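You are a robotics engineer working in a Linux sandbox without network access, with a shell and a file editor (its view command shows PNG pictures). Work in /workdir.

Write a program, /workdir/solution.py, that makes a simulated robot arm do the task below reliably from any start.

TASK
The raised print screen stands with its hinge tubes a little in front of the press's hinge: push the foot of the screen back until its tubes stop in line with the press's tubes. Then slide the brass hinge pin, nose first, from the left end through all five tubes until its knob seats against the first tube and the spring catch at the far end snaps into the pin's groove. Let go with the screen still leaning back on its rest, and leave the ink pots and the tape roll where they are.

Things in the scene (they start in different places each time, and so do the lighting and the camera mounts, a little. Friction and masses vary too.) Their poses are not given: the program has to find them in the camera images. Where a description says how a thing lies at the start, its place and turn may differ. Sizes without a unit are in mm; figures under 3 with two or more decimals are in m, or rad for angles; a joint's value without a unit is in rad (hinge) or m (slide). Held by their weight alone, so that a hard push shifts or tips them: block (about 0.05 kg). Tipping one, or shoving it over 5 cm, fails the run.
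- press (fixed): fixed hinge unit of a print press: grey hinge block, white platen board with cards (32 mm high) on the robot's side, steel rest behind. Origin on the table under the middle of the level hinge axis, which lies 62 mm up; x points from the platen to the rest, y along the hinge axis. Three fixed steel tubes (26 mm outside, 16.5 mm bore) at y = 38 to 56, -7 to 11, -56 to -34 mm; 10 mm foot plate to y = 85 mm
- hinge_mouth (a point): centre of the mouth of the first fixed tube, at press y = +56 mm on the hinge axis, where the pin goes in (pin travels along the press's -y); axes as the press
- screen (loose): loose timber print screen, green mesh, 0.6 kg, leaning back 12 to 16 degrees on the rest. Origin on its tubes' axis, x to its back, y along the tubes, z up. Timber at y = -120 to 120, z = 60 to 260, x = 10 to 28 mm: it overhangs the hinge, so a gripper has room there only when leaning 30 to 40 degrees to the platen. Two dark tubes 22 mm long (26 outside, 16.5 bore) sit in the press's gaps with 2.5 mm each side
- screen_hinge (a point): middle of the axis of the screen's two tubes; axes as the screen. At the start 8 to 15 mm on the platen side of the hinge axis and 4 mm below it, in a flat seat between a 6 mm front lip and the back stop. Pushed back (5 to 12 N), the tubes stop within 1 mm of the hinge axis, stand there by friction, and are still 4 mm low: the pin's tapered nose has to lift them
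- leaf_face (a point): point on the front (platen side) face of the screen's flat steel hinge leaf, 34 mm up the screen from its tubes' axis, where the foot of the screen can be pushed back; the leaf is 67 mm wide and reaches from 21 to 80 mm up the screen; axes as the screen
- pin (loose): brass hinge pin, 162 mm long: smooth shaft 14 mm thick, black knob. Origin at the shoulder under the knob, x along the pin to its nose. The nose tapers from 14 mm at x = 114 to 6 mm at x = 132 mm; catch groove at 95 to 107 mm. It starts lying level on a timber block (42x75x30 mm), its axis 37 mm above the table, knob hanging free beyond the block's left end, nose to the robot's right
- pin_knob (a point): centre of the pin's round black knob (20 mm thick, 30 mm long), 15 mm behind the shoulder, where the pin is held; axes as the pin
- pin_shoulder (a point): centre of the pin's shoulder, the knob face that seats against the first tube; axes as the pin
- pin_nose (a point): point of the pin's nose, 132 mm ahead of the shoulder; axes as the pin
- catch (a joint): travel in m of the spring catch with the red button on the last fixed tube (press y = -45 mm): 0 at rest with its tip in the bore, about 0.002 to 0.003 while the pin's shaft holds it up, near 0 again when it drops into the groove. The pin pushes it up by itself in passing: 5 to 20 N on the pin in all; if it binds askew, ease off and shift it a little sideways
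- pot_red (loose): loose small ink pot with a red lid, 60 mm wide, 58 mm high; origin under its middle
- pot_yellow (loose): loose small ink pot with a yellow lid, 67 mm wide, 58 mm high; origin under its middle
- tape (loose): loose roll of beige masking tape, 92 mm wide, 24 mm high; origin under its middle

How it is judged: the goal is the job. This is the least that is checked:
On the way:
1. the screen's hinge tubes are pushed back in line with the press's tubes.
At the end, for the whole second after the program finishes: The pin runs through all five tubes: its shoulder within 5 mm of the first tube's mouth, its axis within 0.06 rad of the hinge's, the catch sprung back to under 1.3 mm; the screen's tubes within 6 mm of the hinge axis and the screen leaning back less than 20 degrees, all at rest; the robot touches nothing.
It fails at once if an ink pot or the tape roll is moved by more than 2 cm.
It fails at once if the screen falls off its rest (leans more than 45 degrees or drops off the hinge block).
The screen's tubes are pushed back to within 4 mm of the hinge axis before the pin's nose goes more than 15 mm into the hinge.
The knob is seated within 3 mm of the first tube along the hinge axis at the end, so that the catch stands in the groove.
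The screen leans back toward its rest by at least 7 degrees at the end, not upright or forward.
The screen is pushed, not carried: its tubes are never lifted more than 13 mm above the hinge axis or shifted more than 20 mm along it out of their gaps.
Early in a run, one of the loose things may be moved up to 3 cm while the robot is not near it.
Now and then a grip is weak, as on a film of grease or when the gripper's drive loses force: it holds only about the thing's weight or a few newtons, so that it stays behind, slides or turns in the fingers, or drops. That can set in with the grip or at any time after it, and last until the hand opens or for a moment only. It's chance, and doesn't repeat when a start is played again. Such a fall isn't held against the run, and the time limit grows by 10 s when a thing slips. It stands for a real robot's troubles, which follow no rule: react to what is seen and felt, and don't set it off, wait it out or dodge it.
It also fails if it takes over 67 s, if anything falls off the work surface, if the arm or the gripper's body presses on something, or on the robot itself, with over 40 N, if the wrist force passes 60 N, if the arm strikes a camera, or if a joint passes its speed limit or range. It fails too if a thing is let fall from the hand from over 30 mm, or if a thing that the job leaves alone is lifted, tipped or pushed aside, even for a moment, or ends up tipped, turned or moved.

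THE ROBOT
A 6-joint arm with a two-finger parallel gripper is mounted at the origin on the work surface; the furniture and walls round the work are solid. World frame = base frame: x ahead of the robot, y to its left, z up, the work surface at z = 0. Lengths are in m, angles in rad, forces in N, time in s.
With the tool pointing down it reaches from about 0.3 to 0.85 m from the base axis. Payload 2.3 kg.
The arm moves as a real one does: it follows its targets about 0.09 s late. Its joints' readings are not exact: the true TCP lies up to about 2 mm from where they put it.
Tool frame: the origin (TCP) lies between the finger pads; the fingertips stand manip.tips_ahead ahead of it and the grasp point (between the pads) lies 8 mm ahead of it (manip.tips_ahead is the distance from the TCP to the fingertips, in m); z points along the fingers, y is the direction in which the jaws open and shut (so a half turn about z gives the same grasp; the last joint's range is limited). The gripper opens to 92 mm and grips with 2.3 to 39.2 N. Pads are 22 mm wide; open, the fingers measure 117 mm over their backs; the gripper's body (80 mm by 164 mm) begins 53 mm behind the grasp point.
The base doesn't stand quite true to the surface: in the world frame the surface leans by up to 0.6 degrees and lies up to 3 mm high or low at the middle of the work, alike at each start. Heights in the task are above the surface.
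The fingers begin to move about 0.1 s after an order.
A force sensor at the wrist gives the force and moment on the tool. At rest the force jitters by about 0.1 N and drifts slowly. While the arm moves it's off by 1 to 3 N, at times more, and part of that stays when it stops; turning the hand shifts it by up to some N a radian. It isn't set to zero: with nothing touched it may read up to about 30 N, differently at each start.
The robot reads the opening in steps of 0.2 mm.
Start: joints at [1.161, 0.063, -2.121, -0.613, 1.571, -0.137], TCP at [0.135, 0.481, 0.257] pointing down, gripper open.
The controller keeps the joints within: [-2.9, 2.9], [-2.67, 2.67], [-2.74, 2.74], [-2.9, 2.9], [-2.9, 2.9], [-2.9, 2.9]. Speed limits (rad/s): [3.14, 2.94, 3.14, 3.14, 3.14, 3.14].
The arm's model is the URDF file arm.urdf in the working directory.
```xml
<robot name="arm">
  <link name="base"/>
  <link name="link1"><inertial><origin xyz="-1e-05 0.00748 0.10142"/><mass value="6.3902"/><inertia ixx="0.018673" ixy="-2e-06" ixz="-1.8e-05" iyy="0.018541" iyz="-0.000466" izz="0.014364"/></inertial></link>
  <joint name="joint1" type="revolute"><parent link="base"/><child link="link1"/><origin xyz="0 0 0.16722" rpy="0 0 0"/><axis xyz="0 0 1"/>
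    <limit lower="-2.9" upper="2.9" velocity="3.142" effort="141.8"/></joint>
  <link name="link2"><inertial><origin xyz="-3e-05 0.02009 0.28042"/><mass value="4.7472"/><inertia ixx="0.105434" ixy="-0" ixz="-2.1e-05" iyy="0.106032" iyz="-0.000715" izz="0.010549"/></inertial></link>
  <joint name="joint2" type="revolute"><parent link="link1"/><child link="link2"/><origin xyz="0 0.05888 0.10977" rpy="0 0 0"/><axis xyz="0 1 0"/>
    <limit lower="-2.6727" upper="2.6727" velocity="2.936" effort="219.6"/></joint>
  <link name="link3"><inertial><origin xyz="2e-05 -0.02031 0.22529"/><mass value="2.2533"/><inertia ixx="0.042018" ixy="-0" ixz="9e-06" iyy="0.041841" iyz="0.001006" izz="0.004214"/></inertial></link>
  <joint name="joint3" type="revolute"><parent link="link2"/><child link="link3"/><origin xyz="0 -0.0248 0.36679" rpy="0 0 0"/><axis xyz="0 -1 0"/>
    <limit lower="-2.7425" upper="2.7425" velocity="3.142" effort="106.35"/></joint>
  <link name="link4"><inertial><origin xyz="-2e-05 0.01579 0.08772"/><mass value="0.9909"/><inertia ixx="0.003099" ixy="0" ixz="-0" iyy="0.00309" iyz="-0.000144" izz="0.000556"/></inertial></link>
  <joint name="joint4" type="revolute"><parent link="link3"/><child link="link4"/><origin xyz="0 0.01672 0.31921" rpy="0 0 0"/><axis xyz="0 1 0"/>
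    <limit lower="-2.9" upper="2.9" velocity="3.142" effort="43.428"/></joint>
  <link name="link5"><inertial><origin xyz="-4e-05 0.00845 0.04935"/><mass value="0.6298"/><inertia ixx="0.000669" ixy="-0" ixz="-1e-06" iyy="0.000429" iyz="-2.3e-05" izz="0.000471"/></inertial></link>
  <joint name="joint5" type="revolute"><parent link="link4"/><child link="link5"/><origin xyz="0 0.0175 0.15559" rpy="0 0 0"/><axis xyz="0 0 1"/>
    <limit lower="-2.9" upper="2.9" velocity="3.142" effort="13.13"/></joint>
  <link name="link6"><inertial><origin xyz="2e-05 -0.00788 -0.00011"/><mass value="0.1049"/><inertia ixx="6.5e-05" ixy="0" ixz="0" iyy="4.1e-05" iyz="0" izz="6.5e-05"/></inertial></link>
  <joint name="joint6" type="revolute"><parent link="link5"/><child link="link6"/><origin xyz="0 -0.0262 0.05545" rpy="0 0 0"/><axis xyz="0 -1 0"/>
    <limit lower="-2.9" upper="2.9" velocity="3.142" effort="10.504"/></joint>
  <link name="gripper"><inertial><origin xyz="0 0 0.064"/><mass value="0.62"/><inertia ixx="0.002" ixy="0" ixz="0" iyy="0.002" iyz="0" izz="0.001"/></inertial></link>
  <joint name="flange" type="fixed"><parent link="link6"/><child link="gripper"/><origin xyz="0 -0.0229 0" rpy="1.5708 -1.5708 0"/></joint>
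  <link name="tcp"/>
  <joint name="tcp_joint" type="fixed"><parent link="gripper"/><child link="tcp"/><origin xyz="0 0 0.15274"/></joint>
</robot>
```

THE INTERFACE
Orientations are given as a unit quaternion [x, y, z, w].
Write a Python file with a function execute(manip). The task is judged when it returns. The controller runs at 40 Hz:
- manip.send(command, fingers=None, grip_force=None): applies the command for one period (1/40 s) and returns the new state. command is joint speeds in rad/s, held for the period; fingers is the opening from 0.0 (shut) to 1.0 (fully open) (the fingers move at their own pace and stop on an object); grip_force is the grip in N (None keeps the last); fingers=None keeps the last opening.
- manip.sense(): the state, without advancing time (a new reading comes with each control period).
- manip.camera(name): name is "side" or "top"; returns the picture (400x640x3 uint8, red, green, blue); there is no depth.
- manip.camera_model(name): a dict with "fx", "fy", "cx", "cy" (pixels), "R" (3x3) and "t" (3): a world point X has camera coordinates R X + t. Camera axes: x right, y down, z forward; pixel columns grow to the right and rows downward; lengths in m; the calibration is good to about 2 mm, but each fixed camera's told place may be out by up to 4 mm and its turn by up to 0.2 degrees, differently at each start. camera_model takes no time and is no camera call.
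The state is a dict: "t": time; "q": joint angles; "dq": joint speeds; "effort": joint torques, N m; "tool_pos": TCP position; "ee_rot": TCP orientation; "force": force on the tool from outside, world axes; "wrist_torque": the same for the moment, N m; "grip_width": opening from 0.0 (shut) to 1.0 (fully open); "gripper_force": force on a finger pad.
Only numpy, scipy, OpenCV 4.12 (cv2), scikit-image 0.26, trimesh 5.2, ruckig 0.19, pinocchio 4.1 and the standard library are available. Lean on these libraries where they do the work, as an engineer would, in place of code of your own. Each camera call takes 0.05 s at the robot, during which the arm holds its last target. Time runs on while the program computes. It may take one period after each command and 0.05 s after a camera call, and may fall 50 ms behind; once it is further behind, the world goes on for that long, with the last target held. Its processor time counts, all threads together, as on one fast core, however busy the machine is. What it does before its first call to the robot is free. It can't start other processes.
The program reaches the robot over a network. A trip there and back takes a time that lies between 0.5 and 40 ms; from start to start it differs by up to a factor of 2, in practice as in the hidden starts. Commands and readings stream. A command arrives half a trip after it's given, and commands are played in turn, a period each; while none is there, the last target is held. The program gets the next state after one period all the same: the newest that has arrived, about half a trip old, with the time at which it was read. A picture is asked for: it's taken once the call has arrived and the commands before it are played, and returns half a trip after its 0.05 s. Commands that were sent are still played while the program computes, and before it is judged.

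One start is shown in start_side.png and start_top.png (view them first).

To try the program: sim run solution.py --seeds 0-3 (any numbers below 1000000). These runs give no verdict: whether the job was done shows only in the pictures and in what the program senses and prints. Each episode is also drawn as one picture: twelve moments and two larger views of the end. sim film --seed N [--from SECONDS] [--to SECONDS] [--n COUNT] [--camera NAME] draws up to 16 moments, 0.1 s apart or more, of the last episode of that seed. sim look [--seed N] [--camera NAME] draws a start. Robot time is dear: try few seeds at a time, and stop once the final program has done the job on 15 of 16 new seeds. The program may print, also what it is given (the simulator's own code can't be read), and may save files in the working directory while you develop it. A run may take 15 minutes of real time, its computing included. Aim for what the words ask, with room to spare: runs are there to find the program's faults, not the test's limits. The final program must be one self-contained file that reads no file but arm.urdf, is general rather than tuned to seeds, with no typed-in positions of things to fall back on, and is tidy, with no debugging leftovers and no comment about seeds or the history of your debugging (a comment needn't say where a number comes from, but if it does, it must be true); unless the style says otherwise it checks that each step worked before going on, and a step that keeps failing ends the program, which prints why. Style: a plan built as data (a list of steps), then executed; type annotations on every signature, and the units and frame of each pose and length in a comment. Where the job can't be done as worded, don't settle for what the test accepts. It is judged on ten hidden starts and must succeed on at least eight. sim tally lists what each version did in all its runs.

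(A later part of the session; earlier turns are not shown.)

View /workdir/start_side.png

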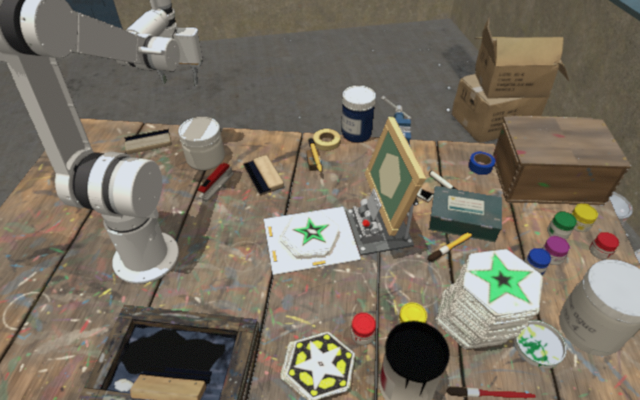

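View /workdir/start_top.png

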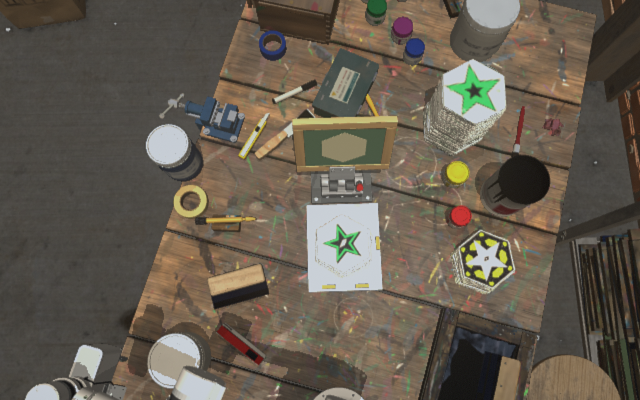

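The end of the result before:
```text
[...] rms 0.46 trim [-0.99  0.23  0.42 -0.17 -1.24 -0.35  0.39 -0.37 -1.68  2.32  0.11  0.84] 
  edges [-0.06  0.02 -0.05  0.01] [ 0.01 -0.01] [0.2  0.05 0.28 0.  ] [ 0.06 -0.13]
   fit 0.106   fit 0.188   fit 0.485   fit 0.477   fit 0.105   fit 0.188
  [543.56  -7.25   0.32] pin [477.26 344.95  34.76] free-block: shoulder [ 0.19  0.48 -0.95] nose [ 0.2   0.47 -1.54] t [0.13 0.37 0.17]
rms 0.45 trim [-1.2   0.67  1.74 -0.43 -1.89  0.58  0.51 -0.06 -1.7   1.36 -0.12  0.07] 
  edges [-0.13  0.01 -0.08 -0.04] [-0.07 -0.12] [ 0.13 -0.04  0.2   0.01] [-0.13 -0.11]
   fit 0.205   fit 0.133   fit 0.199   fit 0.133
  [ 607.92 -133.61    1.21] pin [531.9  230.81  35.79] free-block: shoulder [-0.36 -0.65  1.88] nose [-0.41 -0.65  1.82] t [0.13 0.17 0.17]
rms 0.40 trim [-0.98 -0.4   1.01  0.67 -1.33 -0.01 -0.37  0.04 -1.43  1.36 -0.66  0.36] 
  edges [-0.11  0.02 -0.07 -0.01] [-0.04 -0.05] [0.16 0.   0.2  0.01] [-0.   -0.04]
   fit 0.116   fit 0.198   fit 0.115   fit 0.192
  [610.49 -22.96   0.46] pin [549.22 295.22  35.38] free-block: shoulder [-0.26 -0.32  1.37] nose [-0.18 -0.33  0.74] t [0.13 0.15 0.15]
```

```bash
cd /workdir; cat > p3_arm.py <<'E'
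# ------------------------------------------------------------------------------------- arm

PERIOD = 0.025                 # s
JOINT_RANGE = np.array([2.9, 2.67, 2.74, 2.9, 2.9, 2.9]) - 0.03   # rad, either way
JOINT_SPEED = 2.3              # rad/s, the most that is ever commanded
FULL_OPENING = 0.092           # m
GRIP_FORCE = 39.0              # N
BUMP_FORCE = 20.0              # N, a change of force that ends a free move


class Arm:
    """Straight-line and force-guarded motion. Poses are of the TCP in the world frame (m)."""

    def __init__(self, manip: Any) -> None:
        self.model = pino.buildModelFromUrdf("arm.urdf")
        self.data = self.model.createData()
        self.tcp = self.model.getFrameId("tcp")
        self.manip = manip
        self.state = manip.sense()
        self.joints = np.array(self.state["q"])   # rad, the controller's target

    def forward(self, joints: Array) -> SE3:
        pino.framesForwardKinematics(self.model, self.data, joints)
        return self.data.oMf[self.tcp].copy()

    def inverse(self, pose: SE3, joints: Array) -> Array:
        """Joint angles (rad) for a pose, near the given ones."""
        for _ in range(30):
            error = pino.log6(self.forward(joints).actInv(pose)).vector
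            if np.linalg.norm(error) < 1e-6 and np.all(np.abs(joints) < JOINT_RANGE):
                return joints
            jacobian = pino.computeFrameJacobian(self.model, self.data, joints, self.tcp)
            joints = joints + np.linalg.solve(jacobian, error)
        raise StepFailed(f"the arm cannot reach {np.round(pose.translation, 3)}")

    @property
    def target(self) -> SE3:
        return self.forward(self.joints)

    @property
    def pose(self) -> SE3:
        return self.forward(np.array(self.state["q"]))

    @property
    def opening(self) -> float:
        """Gap between the pads, m."""
        return FULL_OPENING * self.state["grip_width"]

    def send(self, joints: Array) -> None:
        """Advance one period toward the joint angles (rad)."""
        speeds = (joints - self.joints) / PERIOD
        speeds /= max(1.0, np.abs(speeds).max() / JOINT_SPEED)
        self.state = self.manip.send(speeds)
        self.joints = self.joints + speeds * PERIOD

    def rest(self, seconds: float = 0.25) -> Array:
        """Hold still; returns the wrist force (N, world) at the end."""
        forces = []
        for _ in range(round(seconds / PERIOD)):
            self.send(self.joints)
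            forces.append(self.state["force"])
        return np.mean(forces[-3:], axis=0)

    def order_fingers(self, opening: float) -> None:
        """Start the fingers toward an opening (m) without waiting for them."""
        self.state = self.manip.send(np.zeros(6), fingers=opening / FULL_OPENING, grip_force=GRIP_FORCE)

    def fingers(self, opening: float) -> float:
        """Move the fingers toward an opening (m); returns the opening at which they stop."""
        self.order_fingers(opening)
        self.rest(0.2)
        for _ in range(20):
            before = self.opening
            self.rest(0.1)
            if abs(self.opening - before) < 0.0003:
                break
        return self.opening

    def move(self, goal: SE3, speed: float = 0.3, bump: float = BUMP_FORCE) -> None:
        """Minimum-jerk straight move at a mean speed (m/s); fails if it meets `bump` (N)."""
        start = self.target
        shift, turn = goal.translation - start.translation, pino.log3(start.rotation.T @ goal.rotation)
        distance, angle = np.linalg.norm(shift), np.linalg.norm(turn)
        seconds = max(distance / speed, np.sqrt(distance / 0.25), angle / 1.0, np.sqrt(angle / 1.2), 0.2)
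        path = [self.joints]
        for time in np.linspace(0.0, 1.0, int(seconds / PERIOD) + 1)[1:]:
            share = time ** 3 * (10 - 15 * time + 6 * time ** 2)
            pose = SE3(start.rotation @ pino.exp3(share * turn), start.translation + share * shift)
            path.append(self.inverse(pose, path[-1]))
        tare = np.array(self.state["force"])
        for joints in path[1:]:
            while np.abs(joints - self.joints).max() > 1e-9:
                self.send(joints)
            if np.linalg.norm(self.state["force"] - tare) > bump:
                self.recoil(0.002 * unit(self.state["force"] - tare))
                raise StepFailed("the hand bumped into something")

    def shift(self, offset: Array, speed: float = 0.3, bump: float = BUMP_FORCE) -> None:
        """Move by an offset (m, world) without turning."""
        self.move(SE3(self.target.rotation, self.target.translation + offset), speed, bump)

    def recoil(self, offset: Array) -> None:
        """Put the target back where the lagging arm is, plus an offset (m, world), at once."""
        self.send(self.inverse(SE3(self.pose.rotation, self.pose.translation + offset), self.joints))

    def feel(self, direction: Array, distance: float, speed: float, limit: float,
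             tare: Array | None = None, go_on: Callable[[], bool] = lambda: True) -> bool:
        """Advance along a world direction by up to `distance` (m), slowing as the force grows.

        Returns True if it was stopped by a force of `limit` (N) over `tare` (N, world; by default
        the force at the start). It also ends as soon as `go_on` says no.
        """
        tare = self.rest() if tare is None else tare
        start, done, pace = self.target, 0.0, 0.0
        while done < distance and go_on():
            force = self.state["force"] - tare
            resistance = -force @ direction
            if resistance > limit or np.linalg.norm(force) > 1.25 * limit + 5.0:
                self.recoil(np.zeros(3))
                return True
            pace = min(pace + 0.1 * PERIOD, speed * np.clip(1.2 - resistance / limit, 0.25, 1.0))
            done = min(distance, done + pace * PERIOD)
            self.send(self.inverse(SE3(start.rotation, start.translation + done * direction), self.joints))
        return False


E
cat > logger.py <<'E'

import pickle,time as _t
class Log:
    def __init__(s,m): s.m=m; s.S=[]; s.I=[]; s.tips_ahead=m.tips_ahead; s.tag=''; s.extra={}
    def send(s,c,**k):
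        r=s.m.send(c,**k); s.S.append(dict(r,cmd=np.array(c),tag=s.tag)); return r
    def sense(s): return s.m.sense()
    def camera(s,n):
        i=s.m.camera(n); s.I.append((n,s.m.sense()['t'],i,s.tag,s.m.sense()['q'])); return i
    def camera_model(s,n): return s.m.camera_model(n)
    def dump(s):
        n=f'data/run_{_t.time():.3f}.pk'; print('log',n)
        pickle.dump(dict(S=s.S,I=s.I,M={c:s.m.camera_model(c) for c in('top','side')},extra=s.extra),open(n,'wb'))
np.set_printoptions(precision=2,suppress=True,linewidth=170)
E
cat > t2.py <<'E'
def execute(m):
    m=Log(m)
    try:
        v=[]
        for c in('top','side'):
            k=m.camera_model(c); v.append(View(np.array([k['fx'],k['fy']]),np.array([k['cx'],k['cy']]),SE3(k['R'],k['t']),m.camera(c).astype(np.float32)))
        P,_=fit_press(v); a=Arm(m); a.order_fingers(0)
        R0=np.array([[0,1,0],[1,0,0],[0,0,-1.]]); R1=P.rotation@R0@pino.exp3(Z*np.pi/2)
        def touch(p,R,name):
            m.tag=name
            a.move(SE3(R,np.array([p[0],p[1],.12]))); a.move(SE3(R,p+Z*.026)); a.rest(); off=a.pose.translation-a.target.translation
            h=a.feel(-Z,.025,.005,3); print(name,h,'tip',(a.pose.translation-Z*.019)*1e3,'pred',surface_z(p)*1e3,'off',off*1e3)
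            a.rest(.2); a.shift(Z*.09,bump=60)
        a.move(SE3(R0,np.array([.44,.4,.2])))
        touch(np.array([.425,.38,0]),R0,'tab1')
        touch(np.array([.64,.28,0]),R0,'tab2')
        a.move(SE3(R0,place(P,[-.15,.15,.15])))
        touch(place(P,[-.075,.12,0]),R1,'tab3')
        touch(place(P,[-.075,.078,.012]),R1,'platen')
    finally: m.dump()
E
cat p1_head.py p2_vision.py p3_arm.py logger.py t2.py > ex2.py; sim run ex2.py --seeds 0-2
```

```text
seed 0: ran (22.76 s)
  peaks (forces smoothed over 0.04 s; joint_speed as a share of its limit): {'wrist_N': 14.95, 'joint_speed': 0.58}
  printed:
    tab1 True tip [425.28 380.19  -2.49] pred -2.3714999999999997 off [1.96 1.7  5.18]
    tab2 True tip [640.33 280.21  -1.57] pred -1.584 off [1.72 0.45 4.43]
    tab3 True tip [534.31 -28.89   0.38] pred 0.4629949446234297 off [ 2.   -0.16  4.02]
    platen True tip [534.51 -70.83   8.71] pred 0.7481062478016862 off [ 1.78 -0.71  3.75]
    log data/run_1799217438.817.pk
seed 1: ran (22.88 s)
  peaks (forces smoothed over 0.04 s; joint_speed as a share of its limit): {'wrist_N': 15.04, 'joint_speed': 0.57}
  printed:
    tab1 True tip [425.28 380.2   -2.48] pred -2.3714999999999997 off [1.96 1.71 5.18]
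    tab2 True tip [640.34 280.21  -1.57] pred -1.584 off [1.71 0.46 4.42]
    tab3 True tip [458.34  22.76  -0.06] pred 0.07359605118888837 off [ 2.   -0.12  3.52]
    platen True tip [453.32 -18.82   8.24] pred 0.3540058491522375 off [ 1.55 -0.48  3.19]
    log data/run_1799217438.908.pk
seed 2: ran (22.71 s)
  peaks (forces smoothed over 0.04 s; joint_speed as a share of its limit): {'wrist_N': 13.15, 'joint_speed': 0.56}
  printed:
    tab1 True tip [425.28 380.2   -2.5 ] pred -2.3714999999999997 off [1.96 1.7  5.18]
    tab2 True tip [640.33 280.21  -1.57] pred -1.584 off [1.72 0.46 4.42]
    tab3 True tip [553.33 109.61  -0.57] pred -0.46928820680613426 off [1.99 0.23 4.04]
    platen True tip [546.49  68.33   7.71] pred -0.19153433591998165 off [ 1.91 -0.21  3.73]
    log data/run_1799217440.165.pk
seed 0 drawn, picture: /workdir/pics/film_12_0.png
seed 1 drawn, picture: /workdir/pics/film_12_1.png
seed 2 drawn, picture: /workdir/pics/film_12_2.png
3 run
```

```bash
cd /workdir; cat > lg.py <<'E'
import pickle,sys,numpy as np,pinocchio as pino
np.set_printoptions(precision=2,suppress=True,linewidth=200,formatter={'float':lambda x:'%7.2f'%x})
L=pickle.load(open(sys.argv[1],'rb')); t0,t1,st=map(float,sys.argv[2:5])
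m=pino.buildModelFromUrdf('arm.urdf');d=m.createData();f=m.getFrameId('tcp')
q=L['S'][0]['q'].copy(); F0=None
for i,s in enumerate(L['S']):
    q=q+s['cmd']*.025
    if t0<=s['t']<=t1 and i%st==0:
        pino.framesForwardKinematics(m,d,q); c=d.oMf[f].translation
        if F0 is None: F0=s['force'];T0=s['wrist_torque']
        print('%.3f'%s['t'],s['tag'][:8],s['tool_pos']*1e3,(s['tool_pos']-c)*1e3,s['force']-F0,s['wrist_torque']-T0,'%.1f %.1f'%(s['grip_width']*92,s['gripper_force']))
E
python3 lg.py data/run_1799217438.817.pk 0 8.2 2
```

```text
0.133  [ 134.63  481.36  257.05] [   0.00   -0.00   -0.00] [   0.00    0.00    0.00] [   0.00    0.00    0.00] 92.0 0.0
0.183  [ 134.63  481.36  257.06] [  -0.25    0.07    0.05] [   0.27    0.33   -0.16] [   0.02    0.00   -0.00] 92.0 0.0
0.233  [ 134.63  481.36  257.05] [  -1.86    0.50    0.35] [  -0.12    0.21   -0.25] [   0.01    0.02    0.00] 91.0 0.0
0.283  [ 135.19  481.21  257.06] [  -5.30    1.41    1.11] [  -0.01   -0.54   -0.20] [  -0.02    0.03   -0.01] 86.7 0.0
0.333  [ 137.61  480.88  257.25] [  -9.93    2.96    2.60] [  -1.12    0.91    0.30] [   0.00    0.07    0.00] 80.8 0.0
0.383  [ 142.86  480.13  257.31] [ -15.10    4.99    4.62] [  -2.33    0.83    1.44] [   0.02    0.07   -0.01] 74.5 0.0
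0.433  [ 151.21  478.33  256.47] [ -20.63    6.89    6.37] [  -1.14   -0.25    1.31] [   0.02    0.08   -0.00] 68.2 0.0
0.483  [ 162.87  475.34  254.57] [ -26.14    8.47    7.68] [  -0.38    0.08    0.84] [   0.02    0.07   -0.00] 61.5 0.0
0.533  [ 177.90  471.25  251.78] [ -31.19    9.73    8.64] [  -1.47    1.75   -3.12] [   0.02    0.07    0.00] 55.1 0.0
0.583  [ 196.07  466.15  248.19] [ -35.49   10.62    9.25] [  -4.13    0.78   -1.09] [   0.03    0.04   -0.00] 48.6 0.0
0.633  [ 216.79  459.94  243.58] [ -38.97   10.86    9.16] [  -1.89    2.43   -1.31] [   0.01    0.05   -0.01] 41.9 0.0
0.683  [ 239.71  453.21  238.58] [ -41.25   10.83    8.87] [  -3.69    1.28    0.66] [   0.03    0.02   -0.00] 35.4 0.0
0.733  [ 264.29  446.33  233.58] [ -42.05   10.72    8.61] [  -2.98   -1.57   -0.03] [   0.02    0.00   -0.00] 28.8 0.0
0.783  [ 289.76  439.44  228.61] [ -41.37   10.43    8.27] [  -2.75   -0.13    0.39] [   0.01   -0.01    0.01] 22.3 0.0
0.833  [ 315.25  432.62  223.62] [ -39.31    9.85    7.66] [  -2.64   -1.31   -0.08] [   0.02   -0.02    0.00] 15.6 0.0
0.883  [ 339.89  426.04  218.70] [ -36.02    8.96    6.72] [  -1.25   -1.14   -1.50] [   0.02   -0.04    0.00] 9.1 0.0
0.933  [ 362.92  419.88  213.99] [ -31.68    7.78    5.51] [   0.23   -0.68   -2.75] [   0.00   -0.04    0.00] 3.5 0.0
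0.983  [ 383.64  414.36  209.71] [ -26.51    6.41    4.14] [  -1.03   -1.38   -2.29] [   0.02   -0.07   -0.00] 1.2 0.0
1.033  [ 401.51  409.63  206.02] [ -20.80    4.91    2.72] [   1.40    1.27    1.15] [   0.02   -0.09    0.01] 0.5 0.0
1.083  [ 416.10  405.80  203.04] [ -14.92    3.41    1.37] [   0.66    1.82    0.40] [   0.03   -0.09    0.00] 0.5 0.0
1.133  [ 427.26  402.98  200.93] [  -9.22    2.04    0.27] [   1.72    0.89   -0.62] [   0.02   -0.08   -0.00] 0.5 0.0
1.183  [ 434.94  401.09  199.60] [  -4.24    0.88   -0.55] [   1.30   -0.62   -0.25] [   0.02   -0.07   -0.01] 0.5 0.0
1.233  [ 439.29  400.07  199.00] [  -0.68    0.06   -1.01] [   0.75    0.29   -0.62] [   0.03   -0.08    0.00] 0.5 0.0
1.283 tab1 [ 440.76  399.74  199.06] [   0.77   -0.25   -0.88] [   0.14    0.05   -0.12] [   0.01   -0.05    0.01] 0.5 0.0
1.333 tab1 [ 440.79  399.75  199.60] [   1.06    0.12    1.05] [  -0.49    0.31   -0.29] [   0.02   -0.03    0.01] 0.5 0.0
1.383 tab1 [ 440.61  399.76  200.16] [   1.69    1.20    5.93] [  -0.01    0.61    0.01] [   0.04   -0.01    0.02] 0.5 0.0
1.433 tab1 [ 440.65  399.85  199.98] [   3.18    3.23   13.49] [   0.28   -0.19    0.36] [   0.05   -0.03    0.01] 0.5 0.0
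1.483 tab1 [ 440.27  399.58  197.20] [   4.80    5.63   21.40] [   0.57    0.86    1.80] [   0.03   -0.03   -0.01] 0.5 0.0
1.533 tab1 [ 438.79  398.34  190.14] [   5.67    7.52   26.88] [  -0.56    1.51    0.63] [   0.06   -0.01    0.01] 0.5 0.0
1.583 tab1 [ 436.31  395.76  178.88] [   5.62    8.18   28.55] [  -0.17    1.76    1.53] [   0.07   -0.02    0.00] 0.5 0.0
1.633 tab1 [ 433.04  392.13  164.75] [   4.56    7.50   26.21] [   0.37    0.49    2.09] [   0.05   -0.00   -0.01] 0.5 0.0
1.683 tab1 [ 429.40  388.08  149.74] [   2.66    5.77   20.52] [  -0.53    0.09   -0.93] [   0.03    0.01    0.00] 0.5 0.0
1.733 tab1 [ 425.94  384.27  135.96] [   0.34    3.48   12.77] [   1.04    1.29   -0.89] [   0.04    0.00    0.00] 0.5 0.0
1.783 tab1 [ 423.21  381.30  125.15] [  -1.88    1.18    4.69] [  -2.53    0.76   -2.09] [   0.02    0.01   -0.00] 0.5 0.0
1.833 tab1 [ 421.61  379.50  118.40] [  -3.40   -0.50   -1.60] [  -0.27    0.10   -1.44] [   0.01    0.01   -0.00] 0.5 0.0
1.883 tab1 [ 421.47  379.07  116.15] [  -3.53   -0.93   -3.37] [   0.00   -0.06   -1.38] [   0.03    0.01   -0.01] 0.5 0.0
1.933 tab1 [ 422.59  379.64  117.34] [  -2.41   -0.36    0.68] [   0.80    0.28   -0.12] [   0.04   -0.02   -0.00] 0.5 0.0
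1.983 tab1 [ 424.40  380.77  119.36] [  -0.60    0.77    9.10] [  -0.13   -0.26    0.23] [   0.03   -0.01    0.00] 0.5 0.0
2.033 tab1 [ 426.46  382.07  119.68] [   1.46    2.07   19.41] [   0.82    0.60    1.15] [   0.02    0.01    0.02] 0.5 0.0
2.083 tab1 [ 428.33  383.31  115.86] [   3.33    3.31   28.44] [  -0.24    0.07    1.53] [   0.03   -0.02    0.00] 0.5 0.0
2.133 tab1 [ 429.41  384.02  106.76] [   4.41    4.03   33.76] [  -0.58    0.53    2.38] [   0.04   -0.02    0.00] 0.5 0.0
2.183 tab1 [ 429.37  383.97   92.88] [   4.37    3.97   34.29] [  -1.57    0.81   -0.04] [   0.03   -0.00    0.02] 0.5 0.0
2.233 tab1 [ 428.45  383.27   76.13] [   3.45    3.27   30.40] [   0.03    1.18    0.84] [   0.04   -0.00   -0.01] 0.5 0.0
2.283 tab1 [ 426.84  382.08   58.80] [   1.83    2.08   23.07] [   1.41    1.82    0.36] [   0.04   -0.02   -0.00] 0.5 0.0
2.333 tab1 [ 424.91  380.67   43.19] [  -0.10    0.67   13.85] [   0.51    2.50   -0.72] [   0.04   -0.00    0.01] 0.5 0.0
2.383 tab1 [ 423.46  379.61   31.41] [  -1.54   -0.39    4.93] [  -0.96   -0.89   -2.37] [   0.06    0.01    0.01] 0.5 0.0
2.433 tab1 [ 422.80  379.12   24.51] [  -2.20   -0.88   -1.49] [   0.18    0.30   -2.51] [   0.03    0.00   -0.00] 0.5 0.0
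2.483 tab1 [ 423.05  379.24   22.57] [  -1.96   -0.76   -3.43] [  -0.45   -0.04   -1.30] [   0.03   -0.00   -0.01] 0.5 0.0
2.533 tab1 [ 424.11  379.92   24.31] [  -0.89   -0.08   -1.69] [  -1.93   -0.07   -0.28] [   0.04   -0.01   -0.00] 0.5 0.0
2.583 tab1 [ 425.43  380.77   27.36] [   0.42    0.77    1.36] [  -0.25    0.19    0.10] [   0.05   -0.02   -0.01] 0.5 0.0
2.633 tab1 [ 426.47  381.43   29.95] [   1.47    1.43    3.95] [  -0.17    0.25    0.22] [   0.04   -0.02    0.02] 0.5 0.0
2.683 tab1 [ 426.96  381.70   31.18] [   1.96    1.70    5.18] [  -0.04    0.27   -0.19] [   0.05   -0.02   -0.01] 0.5 0.0
2.733 tab1 [ 426.99  381.65   31.18] [   1.99    1.65    5.18] [  -0.06    0.43   -0.69] [   0.02    0.01    0.00] 0.5 0.0
2.783 tab1 [ 426.86  381.48   30.69] [   1.86    1.48    4.69] [   0.63    0.26   -1.07] [   0.03    0.01    0.01] 0.5 0.0
2.833 tab1 [ 426.60  381.25   29.88] [   1.60    1.25    3.88] [   0.15    0.56   -0.12] [   0.04   -0.01    0.01] 0.5 0.0
2.883 tab1 [ 426.31  381.00   28.99] [   1.31    1.00    2.99] [  -0.02   -0.30   -0.13] [   0.03    0.01    0.00] 0.5 0.0
2.933 tab1 [ 426.05  380.79   28.22] [   1.05    0.79    2.22] [   0.15    0.41   -0.23] [   0.04   -0.01   -0.01] 0.5 0.0
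2.983 tab1 [ 425.86  380.63   27.65] [   0.86    0.63    1.84] [   0.11    0.02    0.06] [   0.04   -0.01    0.00] 0.5 0.0
3.033 tab1 [ 425.71  380.52   27.22] [   0.71    0.52    1.66] [   0.24   -0.10    0.07] [   0.04   -0.01    0.01] 0.5 0.0
3.083 tab1 [ 425.55  380.40   26.77] [   0.55    0.40    1.46] [   0.41    0.63   -0.01] [   0.06   -0.02    0.01] 0.5 0.0
3.133 tab1 [ 425.42  380.30   26.32] [   0.42    0.30    1.26] [  -0.06    0.42   -0.37] [   0.02   -0.02   -0.01] 0.5 0.0
3.183 tab1 [ 425.36  380.25   25.94] [   0.36    0.25    1.13] [   0.06    0.08   -0.43] [   0.04   -0.01    0.01] 0.5 0.0
3.233 tab1 [ 425.28  380.20   25.55] [   0.28    0.20    0.99] [   0.15   -0.03   -0.56] [   0.04   -0.02    0.00] 0.5 0.0
3.283 tab1 [ 425.21  380.14   25.18] [   0.21    0.14    0.87] [   0.01    0.12   -0.11] [   0.06   -0.01   -0.00] 0.5 0.0
3.333 tab1 [ 425.14  380.10   24.85] [   0.14    0.10    0.79] [   0.13    0.15   -0.28] [   0.05    0.00   -0.00] 0.5 0.0
3.383 tab1 [ 425.09  380.06   24.54] [   0.09    0.06    0.73] [  -0.12    0.17   -0.42] [   0.05   -0.01    0.00] 0.5 0.0
3.433 tab1 [ 425.04  380.03   24.25] [   0.04    0.03    0.69] [  -0.03    0.26    0.12] [   0.04   -0.01   -0.01] 0.5 0.0
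3.483 tab1 [ 425.00  380.00   23.97] [  -0.00   -0.00    0.66] [  -0.07    0.45   -0.07] [   0.03    0.00   -0.00] 0.5 0.0
3.533 tab1 [ 424.95  379.96   23.69] [  -0.05   -0.04    0.63] [   0.23    0.47   -0.34] [   0.05   -0.02   -0.01] 0.5 0.0
3.583 tab1 [ 424.92  379.95   23.42] [  -0.08   -0.05    0.61] [  -0.04    0.07   -0.06] [   0.05   -0.00   -0.01] 0.5 0.0
3.633 tab1 [ 424.98  379.98   23.21] [  -0.02   -0.02    0.65] [  -0.42    0.21   -0.66] [   0.04   -0.02    0.00] 0.5 0.0
3.683 tab1 [ 425.07  380.05   23.02] [   0.06    0.05    0.71] [   0.01    0.35   -0.07] [   0.04   -0.00   -0.00] 0.5 0.0
3.733 tab1 [ 425.14  380.10   22.83] [   0.14    0.10    0.76] [  -0.02    0.29   -0.21] [   0.04   -0.01    0.01] 0.5 0.0
3.783 tab1 [ 425.18  380.12   22.60] [   0.18    0.12    0.79] [  -0.07   -0.11   -0.04] [   0.04   -0.01    0.01] 0.5 0.0
3.833 tab1 [ 425.19  380.13   22.36] [   0.19    0.13    0.80] [  -0.01    0.05    0.02] [   0.05   -0.02    0.01] 0.5 0.0
3.883 tab1 [ 425.19  380.13   22.11] [   0.19    0.13    0.80] [   0.09    0.13   -0.14] [   0.04    0.00   -0.01] 0.5 0.0
3.933 tab1 [ 425.19  380.13   21.85] [   0.19    0.13    0.79] [  -0.27    0.33   -0.65] [   0.03   -0.00    0.01] 0.5 0.0
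3.983 tab1 [ 425.19  380.13   21.61] [   0.19    0.13    0.80] [  -0.16    0.23    0.07] [   0.04   -0.01   -0.01] 0.5 0.0
4.033 tab1 [ 425.20  380.14   21.36] [   0.20    0.14    0.79] [  -0.38    0.43    0.15] [   0.04   -0.00   -0.01] 0.5 0.0
4.083 tab1 [ 425.21  380.14   21.12] [   0.21    0.14    0.80] [  -0.10    0.02   -0.08] [   0.04   -0.00   -0.00] 0.5 0.0
4.133 tab1 [ 425.21  380.15   20.87] [   0.21    0.15    0.81] [   0.08   -0.43    0.08] [   0.04   -0.01    0.00] 0.5 0.0
4.183 tab1 [ 425.22  380.15   20.62] [   0.21    0.15    0.81] [   0.00   -0.07   -0.22] [   0.04    0.00    0.00] 0.5 0.0
4.233 tab1 [ 425.22  380.15   20.37] [   0.22    0.15    0.81] [   0.09    0.07   -0.04] [   0.04    0.01    0.00] 0.5 0.0
4.283 tab1 [ 425.22  380.15   20.12] [   0.22    0.15    0.81] [   0.05    0.25   -0.29] [   0.04   -0.03    0.01] 0.5 0.0
4.333 tab1 [ 425.22  380.15   19.87] [   0.22    0.15    0.81] [  -0.16    0.27   -0.08] [   0.04    0.01   -0.00] 0.5 0.0
4.383 tab1 [ 425.22  380.15   19.63] [   0.22    0.15    0.81] [  -0.23    0.31   -0.20] [   0.05   -0.01    0.00] 0.5 0.0
4.433 tab1 [ 425.22  380.15   19.37] [   0.22    0.15    0.81] [  -0.26    0.42   -0.14] [   0.04   -0.01    0.00] 0.5 0.0
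4.483 tab1 [ 425.22  380.16   19.13] [   0.22    0.16    0.81] [  -0.08    0.43   -0.30] [   0.03   -0.02   -0.00] 0.5 0.0
4.533 tab1 [ 425.23  380.16   18.88] [   0.23    0.16    0.82] [   0.00    0.55   -0.45] [   0.04    0.00   -0.00] 0.5 0.0
4.583 tab1 [ 425.23  380.15   18.63] [   0.23    0.16    0.82] [   0.17    0.28   -0.19] [   0.03   -0.01   -0.01] 0.5 0.0
4.633 tab1 [ 425.23  380.16   18.38] [   0.22    0.16    0.82] [   0.18    0.45   -0.09] [   0.05   -0.01    0.01] 0.5 0.0
4.683 tab1 [ 425.23  380.16   18.13] [   0.23    0.16    0.82] [  -0.39   -0.20    0.31] [   0.04   -0.01   -0.00] 0.5 0.0
4.733 tab1 [ 425.23  380.15   17.88] [   0.23    0.16    0.82] [   0.15   -0.01    0.06] [   0.04   -0.01    0.00] 0.5 0.0
4.783 tab1 [ 425.23  380.16   17.63] [   0.23    0.16    0.82] [  -0.18    0.14   -0.34] [   0.04   -0.01    0.01] 0.5 0.0
4.833 tab1 [ 425.23  380.16   17.38] [   0.23    0.16    0.81] [  -0.08    0.14   -0.16] [   0.04   -0.02   -0.01] 0.5 0.0
4.883 tab1 [ 425.23  380.16   17.13] [   0.23    0.16    0.82] [  -0.03    0.12   -0.00] [   0.03   -0.01    0.01] 0.5 0.0
4.933 tab1 [ 425.23  380.16   16.88] [   0.23    0.16    0.82] [   0.19    0.57   -0.03] [   0.05    0.01    0.01] 0.5 0.0
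4.983 tab1 [ 425.23  380.16   16.63] [   0.23    0.16    0.82] [   0.22    0.39   -0.11] [   0.04   -0.00   -0.00] 0.5 0.0
5.033 tab1 [ 425.28  380.19   16.51] [   0.02    0.02   -0.04] [  -4.94   -3.40    7.65] [  -0.71    0.95   -0.01] 0.5 4.0
5.083 tab1 [ 425.32  380.23   16.52] [   0.07    0.05   -0.03] [  -4.12   -2.71    6.20] [  -0.57    0.82   -0.00] 0.5 3.1
5.133 tab1 [ 425.32  380.23   16.52] [   0.06    0.05   -0.03] [  -4.21   -2.76    6.25] [  -0.55    0.79   -0.01] 0.5 3.1
5.183 tab1 [ 425.32  380.23   16.52] [   0.06    0.05   -0.03] [  -3.87   -2.44    6.06] [  -0.54    0.77   -0.01] 0.5 3.2
5.233 tab1 [ 425.32  380.23   16.52] [   0.06    0.05   -0.03] [  -4.01   -2.69    6.39] [  -0.55    0.78   -0.02] 0.5 3.2
5.283 tab1 [ 425.32  380.23   16.53] [   0.07    0.05   -0.55] [  -3.90   -2.59    6.13] [  -0.55    0.79    0.00] 0.5 3.2
5.333 tab1 [ 425.38  380.26   16.66] [   0.12    0.09   -3.48] [  -0.14    0.06   -0.39] [   0.03    0.01    0.00] 0.5 0.1
5.383 tab1 [ 425.45  380.30   17.61] [   0.19    0.12   -9.32] [  -0.01    0.51   -0.63] [   0.05   -0.01   -0.00] 0.5 0.0
5.433 tab1 [ 424.99  379.98   20.35] [  -0.27   -0.19  -17.07] [  -0.13    0.41   -1.54] [   0.04   -0.02    0.00] 0.5 0.0
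5.483 tab1 [ 424.38  379.55   26.71] [  -0.88   -0.62  -23.97] [  -0.67   -0.93   -1.21] [   0.04   -0.02    0.00] 0.5 0.0
5.533 tab1 [ 424.02  379.30   37.34] [  -1.24   -0.87  -27.88] [   0.36   -0.25   -0.16] [   0.04   -0.02   -0.01] 0.5 0.0
5.583 tab1 [ 424.16  379.41   51.67] [  -1.10   -0.77  -27.65] [  -1.09    0.19    0.46] [   0.03   -0.00   -0.01] 0.5 0.0
5.633 tab1 [ 424.90  379.93   68.23] [  -0.36   -0.25  -23.12] [  -2.05    1.16   -0.23] [   0.02   -0.01   -0.01] 0.5 0.0
5.683 tab1 [ 425.97  380.68   84.77] [   0.71    0.51  -15.29] [   1.45    1.87    2.70] [   0.03   -0.02    0.01] 0.5 0.0
5.733 tab1 [ 426.80  381.27   98.72] [   1.54    1.09   -6.20] [   1.63   -0.76    2.79] [   0.04   -0.00   -0.00] 0.5 0.0
5.783 tab1 [ 427.56  381.80  108.65] [   2.30    1.62    2.16] [   0.47   -1.61    2.17] [   0.03    0.01   -0.01] 0.5 0.0
5.833 tab2 [ 428.05  382.14  113.64] [   2.76    1.98    7.08] [   0.42   -0.34    1.02] [   0.04    0.00   -0.01] 0.5 0.0
5.883 tab2 [ 427.76  381.93  113.51] [   1.57    2.19    6.90] [   0.16   -0.38    1.49] [   0.02   -0.00   -0.01] 0.5 0.0
5.933 tab2 [ 426.93  380.94  110.24] [  -2.30    2.62    3.44] [   1.01    0.96    1.13] [   0.04    0.03   -0.01] 0.5 0.0
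5.983 tab2 [ 426.97  379.09  106.29] [  -8.28    3.58   -0.89] [   0.07    0.83    0.37] [   0.07    0.05    0.01] 0.5 0.0
6.033 tab2 [ 429.67  376.39  103.58] [ -14.94    5.25   -4.19] [  -0.86    0.57   -0.32] [   0.08    0.07    0.00] 0.5 0.0
6.083 tab2 [ 436.30  372.77  102.90] [ -21.04    7.56   -5.66] [  -1.17    1.74   -0.93] [   0.07    0.07   -0.01] 0.5 0.0
6.133 tab2 [ 447.16  368.00  103.97] [ -25.99   10.17   -5.58] [  -2.35    0.48   -0.14] [   0.09    0.07    0.01] 0.5 0.0
6.183 tab2 [ 461.57  361.84  105.77] [ -29.92   12.56   -4.93] [  -1.82    0.37    1.92] [   0.09    0.04   -0.01] 0.5 0.0
6.233 tab2 [ 478.78  354.21  107.58] [ -32.82   14.31   -4.38] [  -2.78   -0.47    0.56] [   0.07    0.02   -0.02] 0.5 0.0
6.283 tab2 [ 498.16  345.35  109.19] [ -34.47   15.27   -4.09] [  -3.47   -0.16    0.70] [   0.06    0.01   -0.01] 0.5 0.0
6.333 tab2 [ 519.01  335.67  110.64] [ -34.65   15.40   -3.95] [  -2.85   -1.36    2.24] [   0.06   -0.01   -0.02] 0.5 0.0
6.383 tab2 [ 540.53  325.63  112.00] [ -33.24   14.74   -3.85] [  -0.32   -0.64   -0.27] [   0.04   -0.01   -0.02] 0.5 0.0
6.433 tab2 [ 561.82  315.72  113.32] [ -30.29   13.38   -3.68] [  -1.65   -0.22   -1.32] [   0.04   -0.04   -0.00] 0.5 0.0
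6.483 tab2 [ 581.92  306.38  114.55] [ -25.99   11.41   -3.44] [  -1.68   -1.19   -0.46] [   0.02   -0.04   -0.02] 0.5 0.0
6.533 tab2 [ 599.96  298.00  115.61] [ -20.68    8.98   -3.18] [  -1.85   -2.00    0.37] [   0.01   -0.04    0.01] 0.5 0.0
6.583 tab2 [ 615.21  290.92  116.45] [ -14.81    6.26   -2.93] [  -0.71   -1.80   -0.55] [  -0.00   -0.07    0.01] 0.5 0.0
6.633 tab2 [ 627.12  285.38  117.01] [  -8.90    3.53   -2.74] [   0.53   -0.39   -0.23] [   0.01   -0.08    0.01] 0.5 0.0
6.683 tab2 [ 635.47  281.47  117.30] [  -3.60    1.04   -2.64] [   2.88   -0.60    0.82] [   0.01   -0.10   -0.00] 0.5 0.0
6.733 tab2 [ 640.32  279.14  117.34] [   0.36   -0.87   -2.65] [   0.59   -0.66    0.27] [  -0.00   -0.07   -0.01] 0.5 0.0
6.783 tab2 [ 641.92  278.26  117.27] [   1.92   -1.73   -2.66] [   0.31   -0.08   -0.27] [   0.02   -0.06    0.01] 0.5 0.0
6.833 tab2 [ 641.49  278.22  117.26] [   1.49   -1.78   -1.23] [  -0.07   -0.01   -0.05] [   0.03   -0.01    0.01] 0.5 0.0
6.883 tab2 [ 640.63  278.35  117.22] [   0.62   -1.65    3.29] [   0.06    0.17    0.65] [   0.04    0.00    0.00] 0.5 0.0
6.933 tab2 [ 640.33  278.85  116.60] [   0.33   -1.15   10.91] [  -0.28    0.32    0.99] [   0.04    0.01   -0.01] 0.5 0.0
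6.983 tab2 [ 641.16  279.69  114.15] [   1.16   -0.31   20.02] [   0.20    0.35    1.87] [   0.04    0.01   -0.02] 0.5 0.0
7.033 tab2 [ 642.03  280.35  107.33] [   2.03    0.35   27.02] [   1.01   -1.06    2.08] [   0.04    0.01    0.01] 0.5 0.0
7.083 tab2 [ 642.28  280.60   95.64] [   2.28    0.61   29.95] [   0.43    0.47    1.84] [   0.04   -0.01   -0.02] 0.5 0.0
7.133 tab2 [ 641.77  280.47   80.28] [   1.77    0.47   28.41] [  -1.12    0.88    2.56] [   0.03   -0.00   -0.00] 0.5 0.0
7.183 tab2 [ 640.57  280.07   63.26] [   0.56    0.07   22.95] [  -0.88    1.36    1.60] [   0.04   -0.01    0.02] 0.5 0.0
7.233 tab2 [ 638.61  279.44   46.54] [  -1.39   -0.56   14.48] [  -0.34    2.52   -1.33] [   0.04   -0.01   -0.01] 0.5 0.0
7.283 tab2 [ 636.70  278.81   32.58] [  -3.30   -1.19    5.07] [   0.06   -0.04   -2.06] [   0.05   -0.01   -0.00] 0.5 0.0
7.333 tab2 [ 635.49  278.42   23.11] [  -4.51   -1.58   -2.96] [   0.45   -0.35   -1.80] [   0.04   -0.02   -0.01] 0.5 0.0
7.383 tab2 [ 635.42  278.40   19.02] [  -4.58   -1.60   -6.98] [  -0.30    0.22   -1.24] [   0.04   -0.01   -0.02] 0.5 0.0
7.433 tab2 [ 636.61  278.79   19.89] [  -3.40   -1.21   -6.11] [  -0.45    1.00   -0.68] [   0.03   -0.00   -0.01] 0.5 0.0
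7.483 tab2 [ 638.46  279.39   23.30] [  -1.54   -0.60   -2.70] [  -0.04    0.94   -0.45] [   0.04   -0.02   -0.00] 0.5 0.0
7.533 tab2 [ 640.24  279.97   27.06] [   0.24   -0.03    1.06] [   0.18    0.91   -0.09] [   0.02   -0.03   -0.01] 0.5 0.0
7.583 tab2 [ 641.41  280.35   29.69] [   1.41    0.35    3.69] [   0.81    0.33   -0.21] [   0.05   -0.02    0.00] 0.5 0.0
7.633 tab2 [ 641.85  280.50   30.76] [   1.85    0.50    4.76] [   0.01    0.23    0.10] [   0.06   -0.02    0.00] 0.5 0.0
7.683 tab2 [ 641.81  280.48   30.66] [   1.81    0.48    4.66] [  -0.34    0.23   -0.21] [   0.05   -0.01    0.01] 0.5 0.0
7.733 tab2 [ 641.67  280.43   30.24] [   1.66    0.44    4.24] [  -0.14    0.72   -0.09] [   0.06   -0.00   -0.01] 0.5 0.0
7.783 tab2 [ 641.43  280.36   29.55] [   1.43    0.36    3.55] [   0.30    0.68   -0.57] [   0.02   -0.01    0.02] 0.5 0.0
7.833 tab2 [ 641.17  280.28   28.77] [   1.17    0.28    2.77] [  -0.02    0.51   -0.02] [   0.04   -0.00   -0.02] 0.5 0.0
7.883 tab2 [ 640.93  280.20   28.07] [   0.93    0.20    2.13] [   0.09    0.29    0.32] [   0.03   -0.01   -0.01] 0.5 0.0
7.933 tab2 [ 640.74  280.14   27.52] [   0.74    0.14    1.83] [   0.12    0.89    0.07] [   0.04   -0.01   -0.01] 0.5 0.0
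7.983 tab2 [ 640.56  280.12   27.04] [   0.56    0.12    1.60] [  -0.29    0.07   -0.29] [   0.04   -0.02    0.00] 0.5 0.0
8.033 tab2 [ 640.36  280.14   26.53] [   0.36    0.14    1.34] [  -0.18   -0.07   -0.34] [   0.03   -0.02   -0.01] 0.5 0.0
8.083 tab2 [ 640.27  280.16   26.12] [   0.27    0.17    1.18] [   0.25    0.46   -0.03] [   0.02   -0.02    0.01] 0.5 0.0
8.133 tab2 [ 640.20  280.16   25.73] [   0.20    0.16    1.04] [   0.07    0.14   -0.36] [   0.04   -0.01   -0.01] 0.5 0.0
8.183 tab2 [ 640.13  280.13   25.34] [   0.13    0.13    0.90] [   0.02    0.39   -0.02] [   0.04   -0.01    0.01] 0.5 0.0
```

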